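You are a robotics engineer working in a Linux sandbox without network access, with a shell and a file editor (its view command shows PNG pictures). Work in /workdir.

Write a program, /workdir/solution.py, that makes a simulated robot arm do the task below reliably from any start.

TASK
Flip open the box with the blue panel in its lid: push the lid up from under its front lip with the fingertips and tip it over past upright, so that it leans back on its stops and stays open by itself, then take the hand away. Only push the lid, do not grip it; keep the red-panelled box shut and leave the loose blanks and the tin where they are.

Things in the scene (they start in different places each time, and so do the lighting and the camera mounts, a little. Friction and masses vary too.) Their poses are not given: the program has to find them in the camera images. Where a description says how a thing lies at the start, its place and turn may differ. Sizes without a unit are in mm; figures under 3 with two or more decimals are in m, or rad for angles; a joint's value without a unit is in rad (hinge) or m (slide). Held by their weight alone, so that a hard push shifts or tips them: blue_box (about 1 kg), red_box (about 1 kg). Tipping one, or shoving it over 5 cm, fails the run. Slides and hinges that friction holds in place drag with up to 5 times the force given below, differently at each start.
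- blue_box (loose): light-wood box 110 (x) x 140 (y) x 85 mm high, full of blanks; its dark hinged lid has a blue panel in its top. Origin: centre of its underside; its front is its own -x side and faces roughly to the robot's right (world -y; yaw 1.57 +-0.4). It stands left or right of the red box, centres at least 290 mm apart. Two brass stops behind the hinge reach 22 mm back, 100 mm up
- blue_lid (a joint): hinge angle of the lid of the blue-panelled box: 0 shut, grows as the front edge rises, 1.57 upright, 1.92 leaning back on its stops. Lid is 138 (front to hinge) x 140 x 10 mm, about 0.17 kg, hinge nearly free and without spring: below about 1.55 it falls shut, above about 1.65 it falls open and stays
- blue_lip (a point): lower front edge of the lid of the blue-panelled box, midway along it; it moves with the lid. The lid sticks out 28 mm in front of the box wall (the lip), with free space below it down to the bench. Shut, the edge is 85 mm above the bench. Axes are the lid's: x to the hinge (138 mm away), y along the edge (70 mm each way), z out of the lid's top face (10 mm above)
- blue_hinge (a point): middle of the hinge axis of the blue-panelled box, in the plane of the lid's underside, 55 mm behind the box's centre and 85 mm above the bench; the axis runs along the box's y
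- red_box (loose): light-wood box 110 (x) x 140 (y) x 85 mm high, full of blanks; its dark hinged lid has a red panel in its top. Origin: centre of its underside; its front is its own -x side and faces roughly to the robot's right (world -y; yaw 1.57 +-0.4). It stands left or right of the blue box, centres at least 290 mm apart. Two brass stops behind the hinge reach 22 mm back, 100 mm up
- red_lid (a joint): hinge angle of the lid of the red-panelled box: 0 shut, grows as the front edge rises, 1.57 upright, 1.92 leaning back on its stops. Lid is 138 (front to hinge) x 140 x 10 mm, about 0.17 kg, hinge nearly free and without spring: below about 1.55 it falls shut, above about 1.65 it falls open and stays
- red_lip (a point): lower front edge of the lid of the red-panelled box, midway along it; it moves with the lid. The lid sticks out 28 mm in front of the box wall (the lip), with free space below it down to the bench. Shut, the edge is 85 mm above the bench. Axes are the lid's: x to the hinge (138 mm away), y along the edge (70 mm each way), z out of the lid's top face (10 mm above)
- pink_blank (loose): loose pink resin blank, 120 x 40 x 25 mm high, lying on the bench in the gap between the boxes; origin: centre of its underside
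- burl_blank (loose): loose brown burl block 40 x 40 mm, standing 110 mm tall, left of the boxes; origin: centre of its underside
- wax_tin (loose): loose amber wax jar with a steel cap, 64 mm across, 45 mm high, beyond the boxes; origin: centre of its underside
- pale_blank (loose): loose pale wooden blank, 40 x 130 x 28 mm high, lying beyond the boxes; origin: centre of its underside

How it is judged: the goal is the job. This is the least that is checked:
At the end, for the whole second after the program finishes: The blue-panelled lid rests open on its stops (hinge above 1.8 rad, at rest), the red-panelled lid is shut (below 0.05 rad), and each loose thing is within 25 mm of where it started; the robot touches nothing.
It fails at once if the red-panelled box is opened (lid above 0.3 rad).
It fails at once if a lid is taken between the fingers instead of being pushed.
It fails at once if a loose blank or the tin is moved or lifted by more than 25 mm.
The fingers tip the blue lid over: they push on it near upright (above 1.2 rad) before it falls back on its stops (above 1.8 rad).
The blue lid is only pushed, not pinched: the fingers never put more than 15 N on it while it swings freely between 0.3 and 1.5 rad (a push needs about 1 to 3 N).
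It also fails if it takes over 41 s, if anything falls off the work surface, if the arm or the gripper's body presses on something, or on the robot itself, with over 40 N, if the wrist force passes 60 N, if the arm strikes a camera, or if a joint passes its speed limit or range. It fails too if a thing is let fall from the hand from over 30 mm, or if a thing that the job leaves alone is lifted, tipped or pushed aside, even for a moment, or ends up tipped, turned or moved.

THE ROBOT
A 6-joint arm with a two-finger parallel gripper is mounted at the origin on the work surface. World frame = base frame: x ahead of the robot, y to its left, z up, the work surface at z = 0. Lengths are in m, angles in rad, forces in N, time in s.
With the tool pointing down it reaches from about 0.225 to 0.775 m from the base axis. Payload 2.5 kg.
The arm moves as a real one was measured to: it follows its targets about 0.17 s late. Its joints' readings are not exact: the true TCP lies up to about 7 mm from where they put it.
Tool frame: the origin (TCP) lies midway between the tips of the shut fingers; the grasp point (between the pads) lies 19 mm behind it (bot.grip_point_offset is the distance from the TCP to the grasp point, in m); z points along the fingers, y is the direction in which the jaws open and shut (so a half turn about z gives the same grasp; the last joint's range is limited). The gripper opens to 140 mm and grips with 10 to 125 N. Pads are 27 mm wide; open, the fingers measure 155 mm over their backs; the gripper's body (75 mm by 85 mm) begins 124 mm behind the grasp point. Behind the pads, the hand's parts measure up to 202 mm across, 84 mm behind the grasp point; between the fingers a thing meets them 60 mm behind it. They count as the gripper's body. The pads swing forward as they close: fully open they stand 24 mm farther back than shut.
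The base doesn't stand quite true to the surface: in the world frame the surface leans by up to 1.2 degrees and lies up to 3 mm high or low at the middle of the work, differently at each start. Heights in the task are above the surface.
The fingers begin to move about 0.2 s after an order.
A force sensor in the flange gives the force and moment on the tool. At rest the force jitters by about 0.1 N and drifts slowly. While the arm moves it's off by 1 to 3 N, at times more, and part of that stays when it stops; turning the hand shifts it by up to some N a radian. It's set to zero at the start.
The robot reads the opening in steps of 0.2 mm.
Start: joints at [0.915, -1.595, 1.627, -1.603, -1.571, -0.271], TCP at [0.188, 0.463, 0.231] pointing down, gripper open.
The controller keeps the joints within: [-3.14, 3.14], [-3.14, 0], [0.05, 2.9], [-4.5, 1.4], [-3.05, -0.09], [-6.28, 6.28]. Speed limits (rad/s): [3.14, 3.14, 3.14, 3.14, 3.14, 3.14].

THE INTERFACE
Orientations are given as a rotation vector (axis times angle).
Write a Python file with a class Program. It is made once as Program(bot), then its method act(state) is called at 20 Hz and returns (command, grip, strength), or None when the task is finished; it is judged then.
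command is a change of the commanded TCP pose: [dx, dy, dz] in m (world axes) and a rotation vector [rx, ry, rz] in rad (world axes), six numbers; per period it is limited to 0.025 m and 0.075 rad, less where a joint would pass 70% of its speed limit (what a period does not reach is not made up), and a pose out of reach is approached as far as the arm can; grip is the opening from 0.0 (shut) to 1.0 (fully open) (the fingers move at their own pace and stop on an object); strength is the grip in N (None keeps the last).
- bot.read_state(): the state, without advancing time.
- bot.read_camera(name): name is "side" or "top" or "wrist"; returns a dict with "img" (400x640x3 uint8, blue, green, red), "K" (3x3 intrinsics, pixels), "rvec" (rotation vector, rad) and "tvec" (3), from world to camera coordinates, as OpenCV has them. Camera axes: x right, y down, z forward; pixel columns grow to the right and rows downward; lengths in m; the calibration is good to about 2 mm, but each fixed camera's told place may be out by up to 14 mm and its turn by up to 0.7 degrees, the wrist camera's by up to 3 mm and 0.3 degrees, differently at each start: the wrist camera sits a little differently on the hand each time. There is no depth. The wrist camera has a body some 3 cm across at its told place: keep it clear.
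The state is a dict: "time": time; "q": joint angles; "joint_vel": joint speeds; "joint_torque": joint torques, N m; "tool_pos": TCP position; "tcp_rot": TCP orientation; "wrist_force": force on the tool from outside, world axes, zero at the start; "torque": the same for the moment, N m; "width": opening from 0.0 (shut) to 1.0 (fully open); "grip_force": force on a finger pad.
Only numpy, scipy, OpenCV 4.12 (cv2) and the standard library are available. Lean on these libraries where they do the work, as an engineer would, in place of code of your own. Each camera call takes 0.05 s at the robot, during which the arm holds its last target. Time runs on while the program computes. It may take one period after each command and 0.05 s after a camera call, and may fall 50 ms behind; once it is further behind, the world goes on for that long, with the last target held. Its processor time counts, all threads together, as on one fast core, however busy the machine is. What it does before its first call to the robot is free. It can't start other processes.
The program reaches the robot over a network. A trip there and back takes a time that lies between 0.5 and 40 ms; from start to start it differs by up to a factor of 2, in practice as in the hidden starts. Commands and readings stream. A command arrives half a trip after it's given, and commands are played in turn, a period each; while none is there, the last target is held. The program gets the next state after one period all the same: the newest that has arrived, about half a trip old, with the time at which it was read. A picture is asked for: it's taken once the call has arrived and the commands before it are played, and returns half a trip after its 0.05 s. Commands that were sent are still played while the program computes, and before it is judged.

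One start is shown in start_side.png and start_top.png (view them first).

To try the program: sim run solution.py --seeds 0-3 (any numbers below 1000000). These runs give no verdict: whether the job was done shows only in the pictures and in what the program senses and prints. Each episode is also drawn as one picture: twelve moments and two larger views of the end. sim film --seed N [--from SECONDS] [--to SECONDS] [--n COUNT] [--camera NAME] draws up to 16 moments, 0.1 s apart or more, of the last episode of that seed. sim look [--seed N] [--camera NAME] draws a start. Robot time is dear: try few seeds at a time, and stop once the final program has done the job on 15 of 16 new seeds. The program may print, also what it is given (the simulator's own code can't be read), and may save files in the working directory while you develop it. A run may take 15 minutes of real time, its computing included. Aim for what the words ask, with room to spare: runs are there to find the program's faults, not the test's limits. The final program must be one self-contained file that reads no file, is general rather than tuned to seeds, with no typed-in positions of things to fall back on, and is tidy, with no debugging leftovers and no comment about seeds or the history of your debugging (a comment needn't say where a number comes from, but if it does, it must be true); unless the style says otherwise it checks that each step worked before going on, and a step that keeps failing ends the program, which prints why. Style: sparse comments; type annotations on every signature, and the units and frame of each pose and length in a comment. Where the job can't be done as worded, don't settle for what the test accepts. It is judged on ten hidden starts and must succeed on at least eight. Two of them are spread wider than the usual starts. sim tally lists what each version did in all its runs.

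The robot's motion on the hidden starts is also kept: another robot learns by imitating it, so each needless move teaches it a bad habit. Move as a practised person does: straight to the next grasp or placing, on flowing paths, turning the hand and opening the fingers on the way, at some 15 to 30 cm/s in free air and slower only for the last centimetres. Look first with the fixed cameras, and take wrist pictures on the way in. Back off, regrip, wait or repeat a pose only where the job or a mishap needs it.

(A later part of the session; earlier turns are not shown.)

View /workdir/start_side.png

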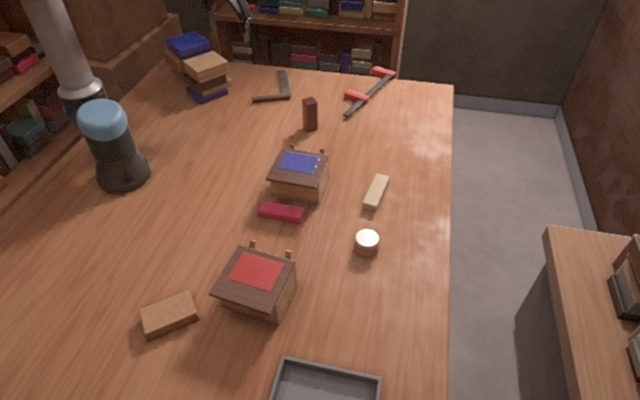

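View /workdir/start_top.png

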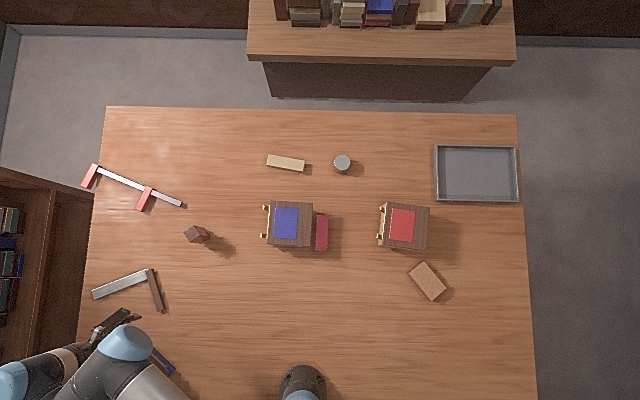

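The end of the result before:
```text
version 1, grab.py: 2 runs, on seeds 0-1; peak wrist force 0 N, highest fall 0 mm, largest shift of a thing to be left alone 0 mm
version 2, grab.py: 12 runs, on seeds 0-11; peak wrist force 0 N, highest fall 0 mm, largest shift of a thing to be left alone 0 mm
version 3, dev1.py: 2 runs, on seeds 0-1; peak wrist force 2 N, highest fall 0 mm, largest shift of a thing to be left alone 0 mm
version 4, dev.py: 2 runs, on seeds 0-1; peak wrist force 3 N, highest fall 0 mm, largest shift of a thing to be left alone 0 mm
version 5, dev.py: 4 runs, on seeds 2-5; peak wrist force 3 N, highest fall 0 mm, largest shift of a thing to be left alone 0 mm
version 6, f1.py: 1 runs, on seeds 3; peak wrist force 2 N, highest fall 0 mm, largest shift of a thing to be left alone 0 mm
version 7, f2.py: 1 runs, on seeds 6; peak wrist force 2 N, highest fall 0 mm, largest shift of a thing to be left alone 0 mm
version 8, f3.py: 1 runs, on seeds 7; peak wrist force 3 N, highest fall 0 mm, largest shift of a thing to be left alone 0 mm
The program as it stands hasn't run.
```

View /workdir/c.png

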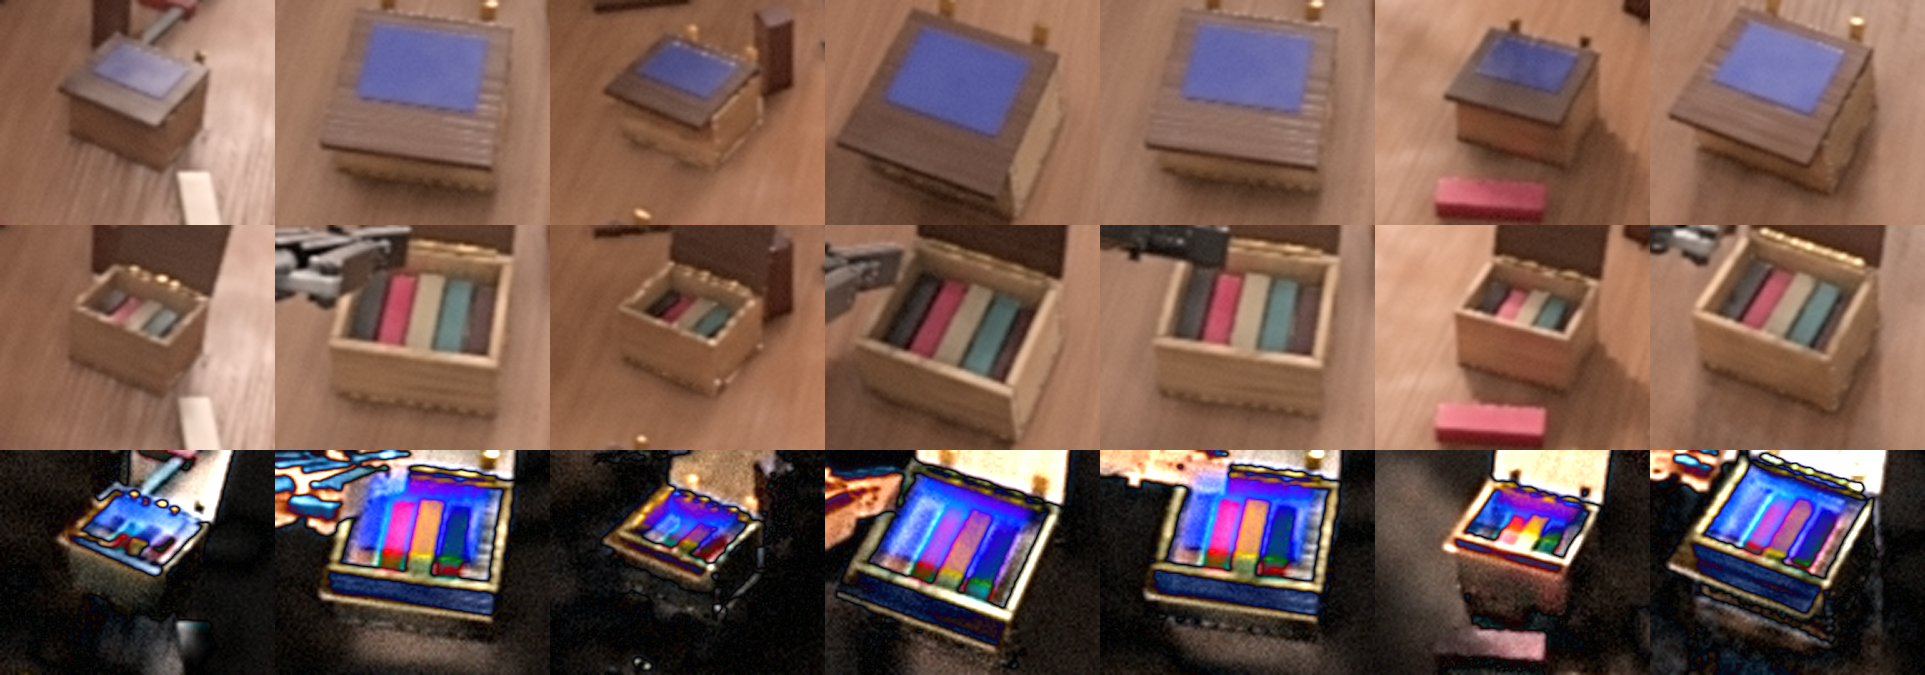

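```bash
cd /workdir; (cat dev.py; echo "
_B2=Program
class Program(_B2):
    fired=False
    def trouble(s,f):
        if not s.fired and s.state['grip_force']>.5 and s.state['tool_pos'][2]>.09:
            s.fired=True;f=f+20
        return super().trouble(f)
") > f4.py; sim run f4.py --seeds 8; cat solution.py; awk 'length>100' solution.py
```

```text
seed 8: ran (8.11 s)
  peaks (forces smoothed over 0.04 s; joint_speed as a share of its limit): {'wrist_N': 1.4, 'joint_speed': 0.53}
  printed:
    box [ 4.353e+02  1.668e+02 -1.000e-01] [0.    0.005 1.805] corr [-4.8 -1.6  0. ]
    The blue lid rests open on its stops.
seed 8 drawn, picture: /workdir/pics/film_26_8.png
1 run
"""Flip the blue-panelled lid open with the shut fingertips, in one sweep.

Lengths are in m, angles in rad, forces in N, time in s. Frames:
  world  the robot's base frame.
  box    origin at the centre of the blue box's underside, x towards the hinge, z up.
  tool   origin at the TCP, z along the fingers, x towards the wrist camera.
Paths are those of the "nail": the edge of the shut fingertips that faces the lid.
"""
from collections.abc import Generator
from dataclasses import dataclass
from typing import Any

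import cv2
import numpy as np
from scipy.interpolate import BPoly
from scipy.ndimage import gaussian_filter1d, map_coordinates
from scipy.optimize import least_squares
from scipy.spatial.transform import Rotation, Slerp

Action = tuple[np.ndarray, float, float]  # TCP step (world, m and rad), opening, grip (N)
Steps = Generator[Action, None, Any]

PERIOD = 0.05  # s
MAX_STEP, MAX_TURN = 0.022, 0.07  # m and rad per period
SHUT, STRENGTH = 0.0, 10.0  # opening; N
ATTEMPTS = 3
MERGE_PERIODS = 9  # over which the wrist camera's correction is worked in
FORCE_LIMIT = 12.0  # N; the lid needs 1 to 3
STRAY_LIMIT, LAG_PERIODS = 0.012, 10  # m from the targets of that many past periods

# The box (box frame, m).
LIP_X, HINGE_X, LID_Z, LID_HALF_WIDTH = -0.083, 0.055, 0.085, 0.070
OPEN_ANGLE = 1.92  # rad
PANEL_Z = 0.096
PANEL_SIZE = np.array([0.0765, 0.1012])
PANEL = np.c_[np.array([[-1, -1], [1, -1], [1, 1], [-1, 1]]) * PANEL_SIZE / 2, [PANEL_Z] * 4]

# The hand and the arm (m, rad).
NAIL = np.array([0.0135, 0.0, 0.0])  # tool frame
PITCHES = np.radians([30, 35, 40, 45])  # of the fingers from the vertical, towards the hinge
LEANS = np.radians(np.arange(-52, 53, 4))  # of the hand sideways, along the lip
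SHOULDER_Z, WRIST_OFFSET, WRIST_LINK, WRIST_TO_TCP = 0.1625, 0.1333, 0.0997, 0.3436
SPAN_RANGE = (0.26, 0.78)  # shoulder to forearm's end: neither folded nor stretched
MAX_PAN = 0.075  # rad per period at the base joint

# The nail's path (box frame, m, rad).
HOVER = np.array([LIP_X - 0.035, 0.0, 0.140])
FAST, SWING, SLOW = 0.28, 0.18, 0.07  # m/s
PUSH_ANGLE = 1.85  # smoothing ends the push a little sooner
AWAY = np.array([LIP_X + 0.02, 0.0, 0.26])


class Failure(Exception):
    """A step cannot be completed."""


@dataclass
class Pose:
    """A frame in the world: its origin (m) and its rotation."""

    pos: np.ndarray
    rot: Rotation

    def to_world(self, points: np.ndarray) -> np.ndarray:
        return self.rot.apply(points) + self.pos

    def to_local(self, points: np.ndarray) -> np.ndarray:
        return self.rot.apply(points - self.pos, inverse=True)

    def towards(self, other: "Pose", share: float) -> "Pose":
        turn = (other.rot * self.rot.inv()).as_rotvec()
        return Pose(self.pos + share * (other.pos - self.pos),
                    Rotation.from_rotvec(share * turn) * self.rot)


class View:
    """One calibrated picture."""

    def __init__(self, shot: dict[str, Any]) -> None:
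        self.img = shot["img"].astype(np.float32)
        self.blue = self.img[..., 0] - (self.img[..., 1] + self.img[..., 2]) / 2
        self.k = np.asarray(shot["K"], float)
        self.rot = Rotation.from_rotvec(np.ravel(shot["rvec"])).as_matrix()
        self.eye = -self.rot.T @ np.ravel(shot["tvec"])  # world, m

    def project(self, points: np.ndarray) -> np.ndarray:
        """World points (m) to pixels."""
        rays = (points - self.eye) @ self.rot.T @ self.k.T
        return rays[:, :2] / rays[:, 2:]

    def on_plane(self, pixels: np.ndarray, height: float) -> np.ndarray:
        """Pixels to world points (m) at the given world height (m)."""
        rays = np.c_[pixels, np.ones(len(pixels))] @ np.linalg.inv(self.k).T @ self.rot
        return self.eye + rays * (height - self.eye[2]) / rays[:, 2:]


def sample(image: np.ndarray, pixels: np.ndarray) -> np.ndarray:
    return map_coordinates(image, [pixels[..., 1], pixels[..., 0]], order=1, mode="nearest")


def find_box(view: View, near: Pose | None = None) -> Pose | None:
    """The box (world) under the blue patch that best matches the shut lid's panel."""
    best, best_error = None, 0.3
    smooth = cv2.blur(view.blue, (3, 3))
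    for level in (28, 14, 5):  # glare can wash the panel out
        mask = (smooth > level).astype(np.uint8)
        for contour in cv2.findContours(mask, cv2.RETR_EXTERNAL, cv2.CHAIN_APPROX_SIMPLE)[0]:
            if len(contour) < 4 or cv2.contourArea(contour) < 150:
                continue
            outline = view.on_plane(contour[:, 0], PANEL_Z)[:, :2].astype(np.float32)
            centre, size, angle = cv2.minAreaRect(outline)
            if near is not None and np.linalg.norm(centre - near.pos[:2]) > 0.08:
                continue
            if not (centre[0] > 0.25 and np.hypot(*centre) < 0.95):  # outside the work space
                continue
            error = np.abs(np.sort(size) / PANEL_SIZE - 1).sum()
            error += 0.5 * abs(1 - cv2.contourArea(outline) / np.prod(size))
            if error < best_error:
                # The short side runs to the hinge, which is on the world's +y side.
                yaw = np.radians(angle + 90 * (size[0] > size[1])) % np.pi
                best, best_error = Pose(np.r_[centre, 0.0], Rotation.from_euler("z", yaw)), error
    return best


def side_normals(corners: np.ndarray) -> np.ndarray:
    """Outward unit normals of the sides of a quadrilateral in the picture."""
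    sides = np.roll(corners, -1, axis=0) - corners
    normals = sides[:, ::-1] * [1, -1] / np.linalg.norm(sides, axis=1, keepdims=True)
    return normals * np.sign(normals[0] @ (corners[0] - corners.mean(axis=0)))


def panel_edges(view: View, box: Pose) -> np.ndarray:
    """Pixels (side, sample, 2) at which the blue ends, near the panel's expected outline."""
    corners = view.project(box.to_world(PANEL))
    normals = side_normals(corners)[:, None]
    along = np.linspace(0.12, 0.88, 14)[:, None]
    points = corners[:, None] + along * (np.roll(corners, -1, axis=0) - corners)[:, None]
    offsets = np.arange(-7.0, 7.1, 0.5)  # pixels
    profiles = sample(view.blue, points[:, :, None] + offsets[:, None] * normals[:, :, None])
    drop = -gaussian_filter1d(profiles, 2.0, order=1, mode="nearest")
    weights = np.maximum(drop - 0.5 * drop.max(axis=2, keepdims=True), 1e-9)
    return points + (weights @ offsets / weights.sum(axis=2))[..., None] * normals


def refine_box(view: View, guess: Pose) -> Pose | None:
    """Fit the box's pose (world), height included, to the panel's edges; None if they disagree."""
    def pose(x: np.ndarray) -> Pose:
        return Pose(guess.pos + x[:3], Rotation.from_rotvec(x[3:]) * guess.rot)

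    def residuals(x: np.ndarray, edges: np.ndarray) -> np.ndarray:
        corners = view.project(pose(x).to_world(PANEL))
        gaps = np.einsum("sij,sj->si", edges - corners[:, None], side_normals(corners))
        return np.r_[gaps.ravel(), x[2] / 0.02, x[3:5] / 0.008]  # the bench is nearly level

    x = np.zeros(6)
    for _ in range(2):
        fit = least_squares(residuals, x, args=(panel_edges(view, pose(x)),), loss="soft_l1",
                            f_scale=0.5, x_scale=0.01, ftol=1e-3, max_nfev=8)
        x = fit.x
    agreeing = (np.abs(fit.fun[:-3]).reshape(4, -1) < 1.5).mean(axis=1)
    return pose(x) if agreeing.min() >= 0.5 and abs(x[2]) < 0.03 else None


def on_lid(radius: float, across: float, angle: float) -> np.ndarray:
    """A point of the lid's underside (box frame, m) at a hinge angle (rad)."""
    return np.array([HINGE_X - radius * np.cos(angle), across, LID_Z + radius * np.sin(angle)])


def open_score(view: View, box: Pose) -> float:
    """Share of the outline of a lid leaning on its stops that is dark within and lighter without."""
    length = HINGE_X - LIP_X

    def rim(margin: float) -> np.ndarray:
        spots = [(r, side * (LID_HALF_WIDTH + margin)) for side in (-1, 1)
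                 for r in np.linspace(0.03, length - 0.015, 10)]
        spots += [(length + margin + max(0.0, margin), y) for y in np.linspace(-0.055, 0.055, 10)]
        points = np.array([on_lid(r, y, OPEN_ANGLE) for r, y in spots])
        return sample(view.img[..., 2], view.project(box.to_world(points)))

    return float(np.mean(rim(-0.008) < 0.8 * rim(0.012)))


def shut_score(view: View, box: Pose) -> float:
    """Share of the shut lid's panel that shows plainly blue."""
    grid = np.mgrid[-0.4:0.4:9j, -0.4:0.4:9j].reshape(2, -1).T * PANEL_SIZE
    pixels = view.project(box.to_world(np.c_[grid, np.full(len(grid), PANEL_Z)]))
    return float(np.mean(sample(view.img[..., 0] - view.img[..., 1:].max(axis=2), pixels) > 15))


def arm_posture(nails: np.ndarray, rots: Rotation) -> tuple[np.ndarray, np.ndarray]:
    """Base angles (rad) and spans (m) for nail positions (world, m) and tool rotations (world)."""
    fingers = rots.apply([0.0, 0.0, 1.0])
    wrist = nails - rots.apply(NAIL) - WRIST_TO_TCP * fingers
    radius = np.maximum(np.hypot(wrist[:, 0], wrist[:, 1]), WRIST_OFFSET)
    pan = np.arctan2(wrist[:, 1], wrist[:, 0]) - np.arcsin(WRIST_OFFSET / radius)
    axis = np.c_[-np.sin(pan), np.cos(pan), np.zeros_like(pan)]
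    link = np.cross(axis, fingers)
    link *= WRIST_LINK / np.linalg.norm(link, axis=1, keepdims=True)
    return pan, np.linalg.norm(wrist + link - WRIST_OFFSET * axis - [0.0, 0.0, SHOULDER_Z], axis=1)


def choose_tilt(box: Pose) -> tuple[float, Rotation]:
    """The pitch (rad) and tool rotation (world): as square to the lip as the arm's reach allows."""
    pitch, lean = (grid.ravel() for grid in np.meshgrid(PITCHES, LEANS))
    rots = box.rot * Rotation.from_euler("YX", np.c_[-pitch, np.pi + lean])
    extremes = box.to_world(np.array([HOVER + [0.0, 0.0, 0.03], AWAY, [LIP_X, 0.0, 0.06]]))
    spans = np.array([arm_posture(nail, rots)[1] for nail in extremes])
    excess = np.abs(spans - np.clip(spans, *SPAN_RANGE)).max(axis=0)
    best = int(np.argmin(100 * excess + lean**2 - 1.5 * pitch))
    return float(pitch[best]), rots[best]


def sweep(start: np.ndarray, pitch: float) -> np.ndarray:
    """Nail positions (box frame, m), one a period: over the box, under the lip, over, away."""
    distance = np.linalg.norm(HOVER - start)
    level = start + (HOVER - start) * [0.5, 0.5, 0.0]
    crest = HOVER + [-0.005, 0.0, min(0.10, 0.4 * distance)]
    curve = BPoly(np.array([start, level, crest, HOVER])[:, None], [0, 1])
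    points = list(curve(np.linspace(0, 1, 40)))
    speeds = list(np.interp(np.linalg.norm(points - HOVER, axis=1), [0, 0.10], [0.13, FAST]))

    # Steeper fingers must dip lower and cannot reach as far under the lip.
    low = np.interp(pitch, PITCHES[[0, -1]], [0.053, 0.058])
    radius = np.interp(pitch, PITCHES[[0, -1]], [0.127, 0.123])  # from the hinge
    for x, z, speed in ((LIP_X - 0.031, 0.095, 0.13), (LIP_X - 0.022, low + 0.014, 0.11),
                        (LIP_X - 0.006, low + 0.001, 0.08), (HINGE_X - radius - 0.003, low, SLOW)):
        points.append(np.array([x, 0.0, z]))
        speeds.append(speed)

    # The lip first rides on the fingers' side; once the lid is steeper, the nail carries it.
    for angle in np.linspace(-0.16, PUSH_ANGLE, 30):
        points.append(on_lid(radius, 0.0, angle))
        speeds.append(np.interp(angle, [-0.05, 0.35, 1.3, 1.7], [SLOW, SWING, SWING, SLOW]))

    apex = points[-1]
    for share in np.linspace(0.05, 1, 12):
        points.append(apex + share * (AWAY - apex))
        speeds.append(np.interp(share, [0.0, 0.3], [SLOW, 0.22]))

    lengths = np.linalg.norm(np.diff(points, axis=0), axis=1)
    times = np.r_[0.0, np.cumsum(lengths / np.convolve(speeds, [0.5, 0.5], "valid"))]
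    ticks = np.arange(-4 * PERIOD, times[-1] + 5 * PERIOD, PERIOD)
    path = np.stack([np.interp(ticks, times, axis) for axis in np.transpose(points)], axis=1)
    return gaussian_filter1d(path, 2.0, axis=0, mode="nearest")


def ease(share: float | np.ndarray) -> float | np.ndarray:
    share = np.minimum(1.0, share)
    return share * share * (3 - 2 * share)


class Program:
    def __init__(self, bot: Any) -> None:
        self.bot = bot
        self.state: dict[str, Any] = {}
        self.target = Pose(np.zeros(3), Rotation.identity())  # commanded TCP pose (world)
        self.trail: list[Pose] = []  # all commanded TCP poses so far
        self.steps = self.run()

    def act(self, state: dict[str, Any]) -> Action | None:
        self.state = state
        try:
            return next(self.steps, None)
        except Failure as failure:
            print(f"Giving up: {failure}")
            return None

    def look(self, camera: str) -> View:
        return View(self.bot.read_camera(camera))

    def step(self, nail: np.ndarray, rot: Rotation) -> Action:
        """One period's command towards a nail position (world, m) and tool rotation (world)."""
        shift = nail - rot.apply(NAIL) - self.target.pos
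        turn = (rot * self.target.rot.inv()).as_rotvec()
        shift *= MAX_STEP / max(MAX_STEP, np.linalg.norm(shift))
        turn *= MAX_TURN / max(MAX_TURN, np.linalg.norm(turn))
        self.target = Pose(self.target.pos + shift, Rotation.from_rotvec(turn) * self.target.rot)
        self.trail.append(self.target)
        return np.r_[shift, turn], SHUT, STRENGTH

    def glide(self, goal: np.ndarray) -> Steps:
        """Move the nail straight to a point (world, m) and let the arm settle."""
        start = self.target.to_world(NAIL)
        periods = 4 + int(np.linalg.norm(goal - start) / (SWING * PERIOD))
        for i in range(1, periods + 5):
            yield self.step(start + ease(i / periods) * (goal - start), self.target.rot)

    def locate(self) -> Pose:
        """The box (world), roughly, from the fixed cameras."""
        for camera in ("top", "side") * ATTEMPTS:
            box = find_box(self.look(camera))
            if box is not None:
                return box
        raise Failure("the fixed cameras show no shut lid with a blue panel")

    def approach(self, nails: np.ndarray, hand: Rotation) -> Steps:
        """Follow a nail path (world, m) while turning the tool to `hand` (world)."""
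        turn = Slerp([0, 1], Rotation.concatenate([self.target.rot, hand]))
        progress = np.linspace(0, 1, len(nails))
        pans = arm_posture(nails, turn(ease(progress)))[0]
        # The base joint swings fast where the wrist passes close to it: take more periods there.
        periods = np.r_[0.0, np.cumsum(np.maximum(1.0, np.abs(np.diff(pans)) / MAX_PAN))]
        for share in np.interp(np.linspace(0, periods[-1], round(periods[-1]) + 1), periods, progress):
            nail = np.array([np.interp(share, progress, axis) for axis in nails.T])
            yield self.step(nail, turn(ease(share)))

    def sight(self, rough: Pose) -> Steps:
        """The box (world), exactly, from the wrist camera; moves only if a picture is no good."""
        station = self.target.to_world(NAIL)
        for shift in (None, [0.0, 0.06, 0.03], [0.0, -0.06, 0.03]):  # box frame, m
            if shift is not None:
                yield from self.glide(station + rough.rot.apply(shift))
            view = self.look("wrist")
            guess = find_box(view, rough)
            box = refine_box(view, guess) if guess is not None else None
            if box is not None:
                if shift is not None:
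                    yield from self.glide(station)
                return box
        raise Failure("the wrist camera cannot make out the blue panel")

    def trouble(self, rest_force: np.ndarray) -> str | None:
        if np.linalg.norm(self.state["wrist_force"] - rest_force) > FORCE_LIMIT:
            return "The hand met too much force"
        recent = np.array([pose.pos for pose in self.trail[-LAG_PERIODS:]])
        if np.linalg.norm(recent - self.state["tool_pos"], axis=1).min() > STRAY_LIMIT:
            return "The hand strayed from its path"
        return None

    def flip(self, rough: Pose, box: Pose, path: np.ndarray) -> Steps:
        """Follow a nail path (box frame, m), merging from the rough box pose onto the exact one."""
        hand = rough.rot.inv() * self.target.rot
        rest_force = np.array(self.state["wrist_force"])
        first = len(self.trail) - 1
        for i, point in enumerate(path, 1):
            if trouble := self.trouble(rest_force):
                print(f"{trouble}; backing out.")
                for pose in self.trail[first:][::-1]:
                    yield self.step(pose.to_world(NAIL), pose.rot)
                yield from self.glide(box.to_world(AWAY))
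                return
            frame = rough.towards(box, ease(i / MERGE_PERIODS))
            yield self.step(frame.to_world(point), frame.rot * hand)

    def run(self) -> Steps:
        box = self.locate()
        for attempt in range(ATTEMPTS):
            if attempt:
                yield from self.glide(box.to_world(AWAY))  # come to rest
            self.target = Pose(np.array(self.state["tool_pos"]),
                               Rotation.from_rotvec(self.state["tcp_rot"]))
            rough = box
            pitch, hand = choose_tilt(rough)
            path = sweep(rough.to_local(self.target.to_world(NAIL)), pitch)
            hover = int(np.argmax((path[:, 2] < HOVER[2]) & (path[:, 0] < LIP_X)))
            yield from self.approach(rough.to_world(path[:hover]), hand)
            box = yield from self.sight(rough)
            yield from self.flip(rough, box, path[hover:])
            view = self.look("wrist")
            if shut_score(view, box) > 0.2:
                print("The blue lid is still shut.")
            elif open_score(view, box) > 0.5:
                print("The blue lid rests open on its stops.")
                return
            else:
                raise Failure("the blue lid shows neither shut nor on its stops")
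        raise Failure(f"the blue lid is not open after {ATTEMPTS} attempts")
    """Share of the outline of a lid leaning on its stops that is dark within and lighter without."""
        for share in np.interp(np.linspace(0, periods[-1], round(periods[-1]) + 1), periods, progress):
```

```bash
cd /workdir; python3 - <<'E'
s=open('solution.py').read()
s=s.replace('"""Share of the outline of a lid leaning on its stops that is dark within and lighter without."""','"""Share of the fully open lid\'s outline that is dark within and lighter without."""')
s=s.replace('''        for share in np.interp(np.linspace(0, periods[-1], round(periods[-1]) + 1), periods, progress):
''','''        ticks = np.linspace(0, periods[-1], round(periods[-1]) + 1)
        for share in np.interp(ticks, periods, progress):
''')
s=s.replace('''    def rim(margin: float) -> np.ndarray:
''','''    def rim(margin: float, front_margin: float) -> np.ndarray:
        """Brightness along the lid's three free edges, that far (m) outside them."""
''').replace("length + margin + max(0.0, margin), y)","length + front_margin, y)").replace("rim(-0.008) < 0.8 * rim(0.012)","rim(-0.008, -0.008) < 0.8 * rim(0.012, 0.024)")
s=s.replace('''-> str | None:
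''','''-> str | None:
        """What is wrong, if anything, given the wrist force (world, N) in free air."""
''')
s=s.replace('''    distance = np.linalg.norm(HOVER - start)''','''    distance = np.linalg.norm(HOVER - start)''').replace("# The nail's path (box frame, m, rad).\nHOVER = np.array([LIP_X - 0.035, 0.0, 0.140])","# The nail's path (box frame, m, rad).\nHOVER = np.array([LIP_X - 0.035, 0.0, 0.140])  # the wrist picture is taken in passing here")
open('solution.py','w').write(s)
E
cat solution.py wrap.txt > dev.py; (cat dev.py; echo "
_B2=Program
class Program(_B2):
    fired=False
    def trouble(s,f):
        if not s.fired and s.state['tool_pos'][2]>.10 and min(p.pos[2] for p in s.trail[:-12])<.07:
            s.fired=True;f=f+20
        return super().trouble(f)
") > f4.py; sim run f4.py --seeds 8; awk 'length>100' solution.py
```

```text
seed 8: ran (14.26 s)
  peaks (forces smoothed over 0.04 s; joint_speed as a share of its limit): {'wrist_N': 2.66, 'joint_speed': 0.53}
  printed:
    box [ 4.353e+02  1.668e+02 -1.000e-01] [0.    0.005 1.805] corr [-4.8 -1.6  0. ]
    The hand met too much force; backing out.
    The blue lid is still shut.
    box [ 4.35e+02  1.68e+02 -4.00e-01] [0.    0.003 1.804] corr [-1.3 -0.1  0.3]
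    The blue lid rests open on its stops.
seed 8 drawn, picture: /workdir/pics/film_27_8.png
1 run
```

```bash
cd /workdir; sim run solution.py --seeds 100-107 | tee o1.txt; cat > m.py <<'E'
import cv2,numpy as np,re,sys
fs=re.findall(r'picture: (\S+)',open(sys.argv[1]).read())
I=[cv2.resize(cv2.imread(f)[675:],None,fx=.8,fy=.8,interpolation=cv2.INTER_AREA) for f in fs]
cv2.imwrite('w.png',np.vstack([np.hstack(I[i:i+2]) for i in range(0,len(I),2)]))
E
python3 m.py o1.txt
```

View /workdir/w.png

```text
seed 100: ran (7.91 s)
  peaks (forces smoothed over 0.04 s; joint_speed as a share of its limit): {'wrist_N': 2.2, 'joint_speed': 0.5}
  printed:
    The blue lid rests open on its stops.
seed 101: ran (9.01 s)
  peaks (forces smoothed over 0.04 s; joint_speed as a share of its limit): {'wrist_N': 2.09, 'joint_speed': 0.5}
  printed:
    The blue lid rests open on its stops.
seed 102: ran (7.76 s)
  peaks (forces smoothed over 0.04 s; joint_speed as a share of its limit): {'wrist_N': 2.17, 'joint_speed': 0.41}
  printed:
    The blue lid rests open on its stops.
seed 103: ran (9.31 s)
  peaks (forces smoothed over 0.04 s; joint_speed as a share of its limit): {'wrist_N': 1.75, 'joint_speed': 0.43}
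  printed:
    The blue lid rests open on its stops.
seed 104: ran (7.81 s)
  peaks (forces smoothed over 0.04 s; joint_speed as a share of its limit): {'wrist_N': 1.93, 'joint_speed': 0.42}
  printed:
    The blue lid rests open on its stops.
seed 105: ran (7.86 s)
  peaks (forces smoothed over 0.04 s; joint_speed as a share of its limit): {'wrist_N': 1.97, 'joint_speed': 0.43}
  printed:
    The blue lid rests open on its stops.
seed 106: ran (9.11 s)
  peaks (forces smoothed over 0.04 s; joint_speed as a share of its limit): {'wrist_N': 2.05, 'joint_speed': 0.42}
  printed:
    The blue lid rests open on its stops.
seed 107: ran (8.01 s)
  peaks (forces smoothed over 0.04 s; joint_speed as a share of its limit): {'wrist_N': 2.27, 'joint_speed': 0.51}
  printed:
    The blue lid rests open on its stops.
seed 100 drawn, picture: /workdir/pics/film_35_100.png
seed 101 drawn, picture: /workdir/pics/film_35_101.png
seed 102 drawn, picture: /workdir/pics/film_35_102.png
seed 103 drawn, picture: /workdir/pics/film_35_103.png
seed 104 drawn, picture: /workdir/pics/film_35_104.png
seed 105 drawn, picture: /workdir/pics/film_35_105.png
seed 106 drawn, picture: /workdir/pics/film_35_106.png
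seed 107 drawn, picture: /workdir/pics/film_35_107.png
8 run
```

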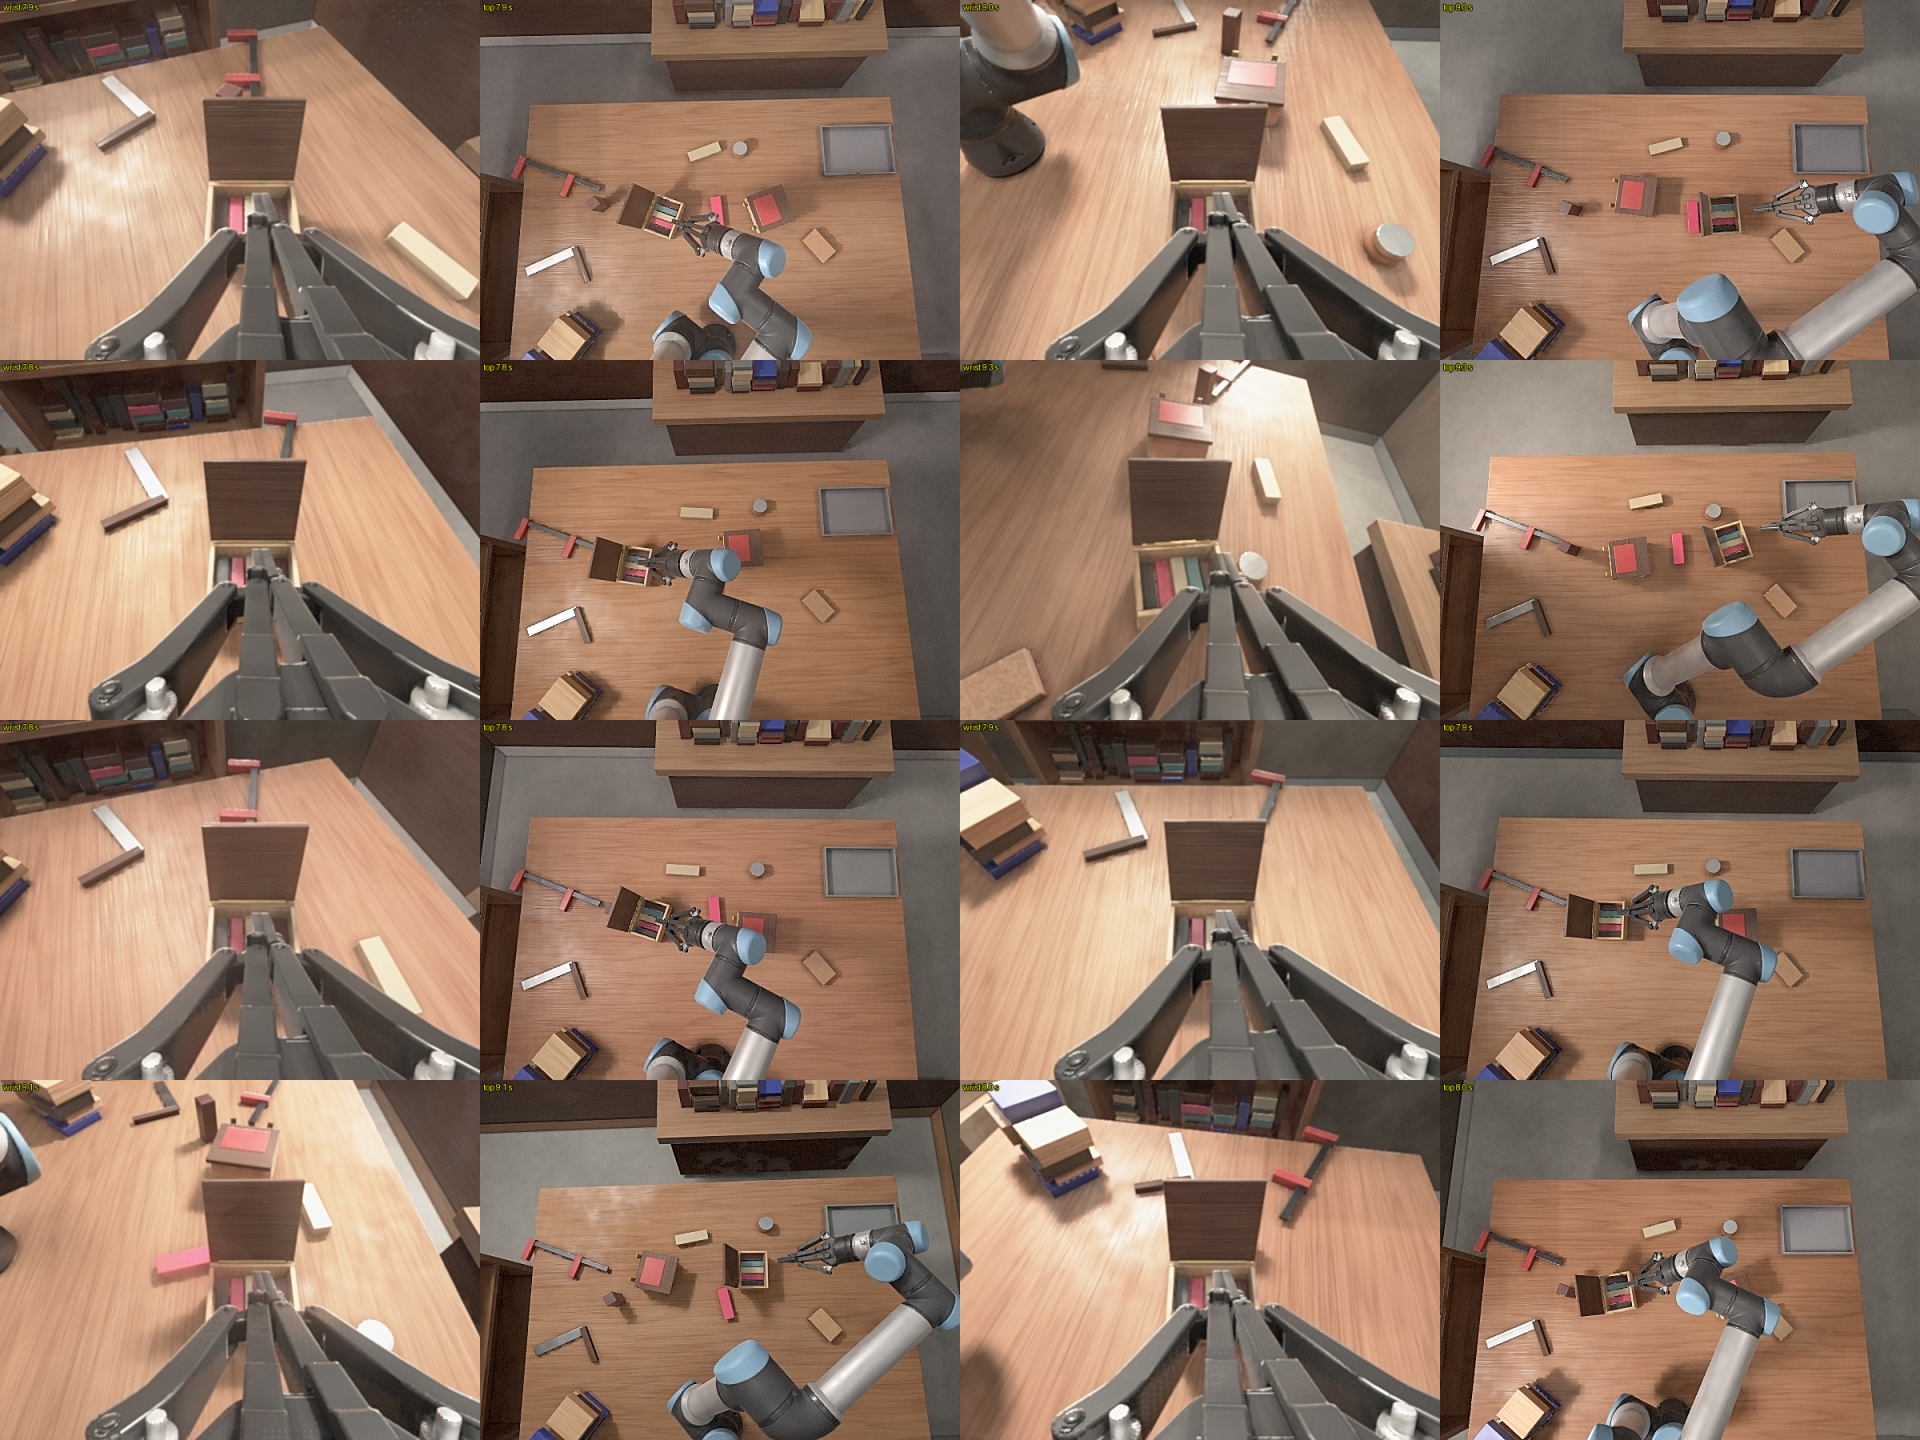

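```bash
cd /workdir; sim run solution.py --seeds 108-115 | tee o2.txt | grep -v drawn; python3 m.py o2.txt; sim tally | tail -3; sim film --seed 107 --from 3.2 --to 6.6 --n 16 --camera wrist
```

View /workdir/w.png

```text
seed 108: ran (8.46 s)
  peaks (forces smoothed over 0.04 s; joint_speed as a share of its limit): {'wrist_N': 2.09, 'joint_speed': 0.34}
  printed:
    The blue lid rests open on its stops.
seed 109: ran (9.36 s)
  peaks (forces smoothed over 0.04 s; joint_speed as a share of its limit): {'wrist_N': 1.54, 'joint_speed': 0.49}
  printed:
    The blue lid rests open on its stops.
seed 110: ran (9.16 s)
  peaks (forces smoothed over 0.04 s; joint_speed as a share of its limit): {'wrist_N': 1.65, 'joint_speed': 0.51}
  printed:
    The blue lid rests open on its stops.
seed 111: ran (8.16 s)
  peaks (forces smoothed over 0.04 s; joint_speed as a share of its limit): {'wrist_N': 1.95, 'joint_speed': 0.55}
  printed:
    The blue lid rests open on its stops.
seed 112: ran (7.86 s)
  peaks (forces smoothed over 0.04 s; joint_speed as a share of its limit): {'wrist_N': 1.76, 'joint_speed': 0.39}
  printed:
    The blue lid rests open on its stops.
seed 113: ran (8.51 s)
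  peaks (forces smoothed over 0.04 s; joint_speed as a share of its limit): {'wrist_N': 2.35, 'joint_speed': 0.42}
  printed:
    The blue lid rests open on its stops.
seed 114: ran (9.61 s)
  peaks (forces smoothed over 0.04 s; joint_speed as a share of its limit): {'wrist_N': 1.69, 'joint_speed': 0.49}
  printed:
    The blue lid rests open on its stops.
seed 115: ran (9.56 s)
  peaks (forces smoothed over 0.04 s; joint_speed as a share of its limit): {'wrist_N': 2.22, 'joint_speed': 0.47}
  printed:
    The blue lid rests open on its stops.
8 run
version 9, f4.py: 1 runs, on seeds 8; peak wrist force 1 N, highest fall 0 mm, largest shift of a thing to be left alone 0 mm
version 10, f4.py: 1 runs, on seeds 8; peak wrist force 3 N, highest fall 0 mm, largest shift of a thing to be left alone 0 mm
version 11, solution.py as it stands: 16 runs, on seeds 100-115; peak wrist force 2 N, highest fall 0 mm, largest shift of a thing to be left alone 0 mm
picture: /workdir/pics/part_0_107.png
```

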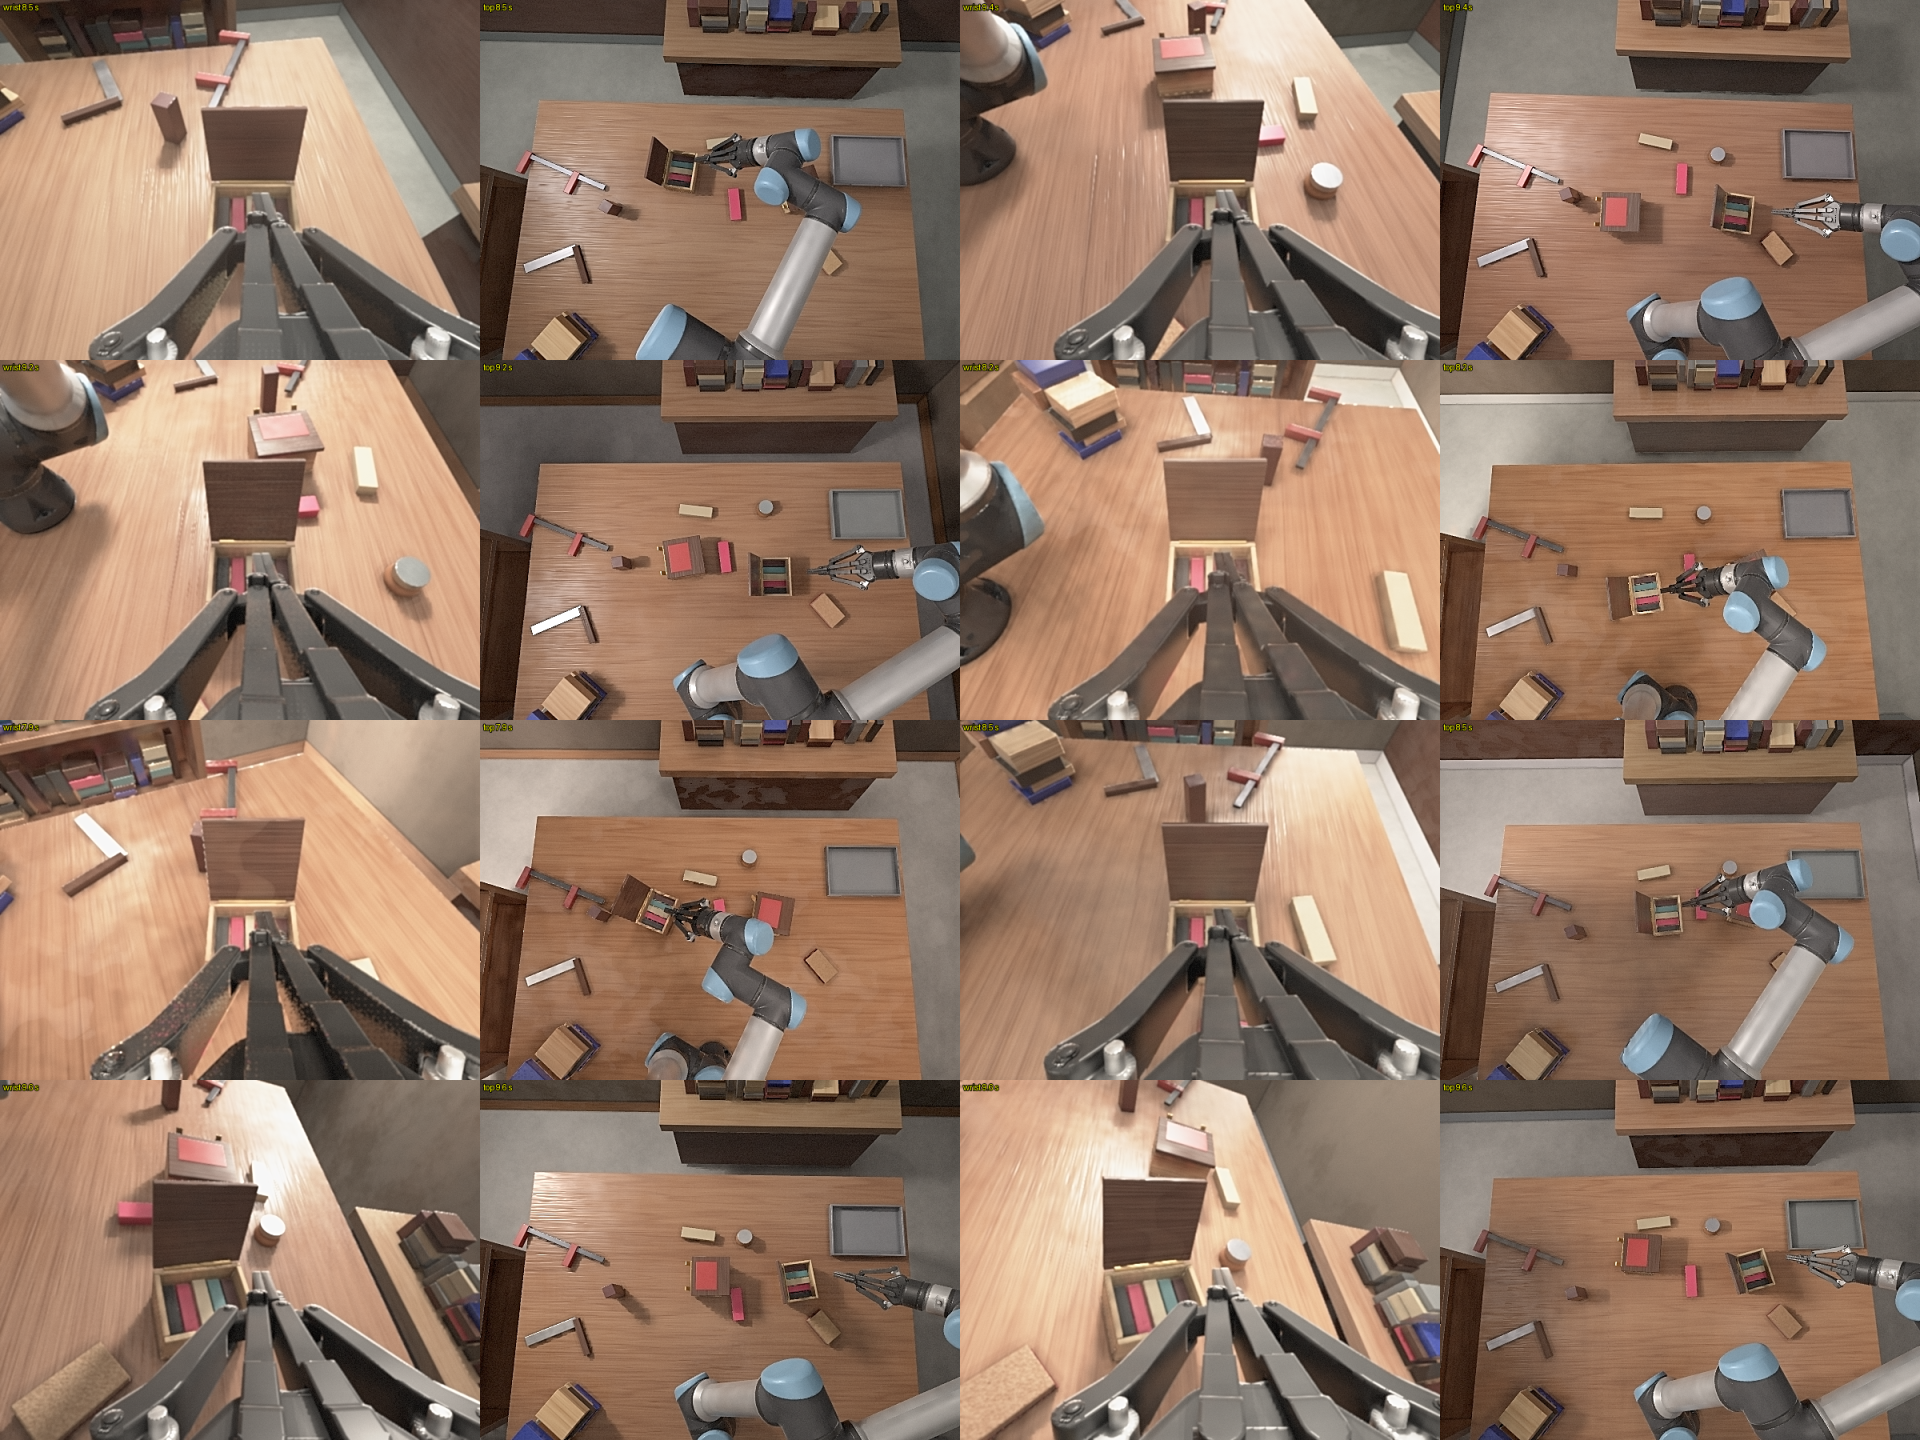

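View /workdir/pics/part_0_107.png

```bash
cd /workdir; rm -rf d __pycache__ a.py c.py e.py k.py m.py s.py t.py v.py x.py y.py f[1-4].py dev*.py grab.py wrap.txt o[12].txt c.png w.png m_*.png; ls
```

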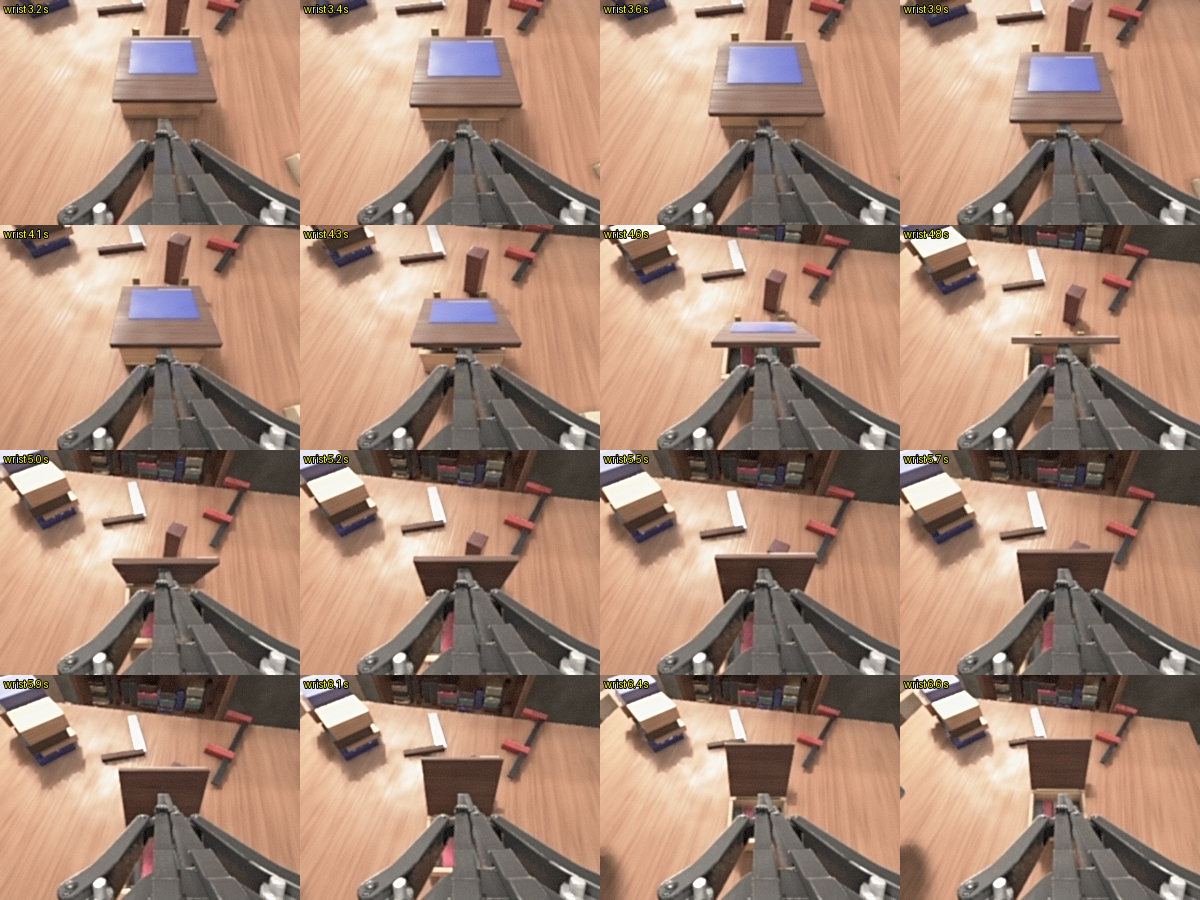

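```text
pics
solution.py
start_side.png
start_top.png
```

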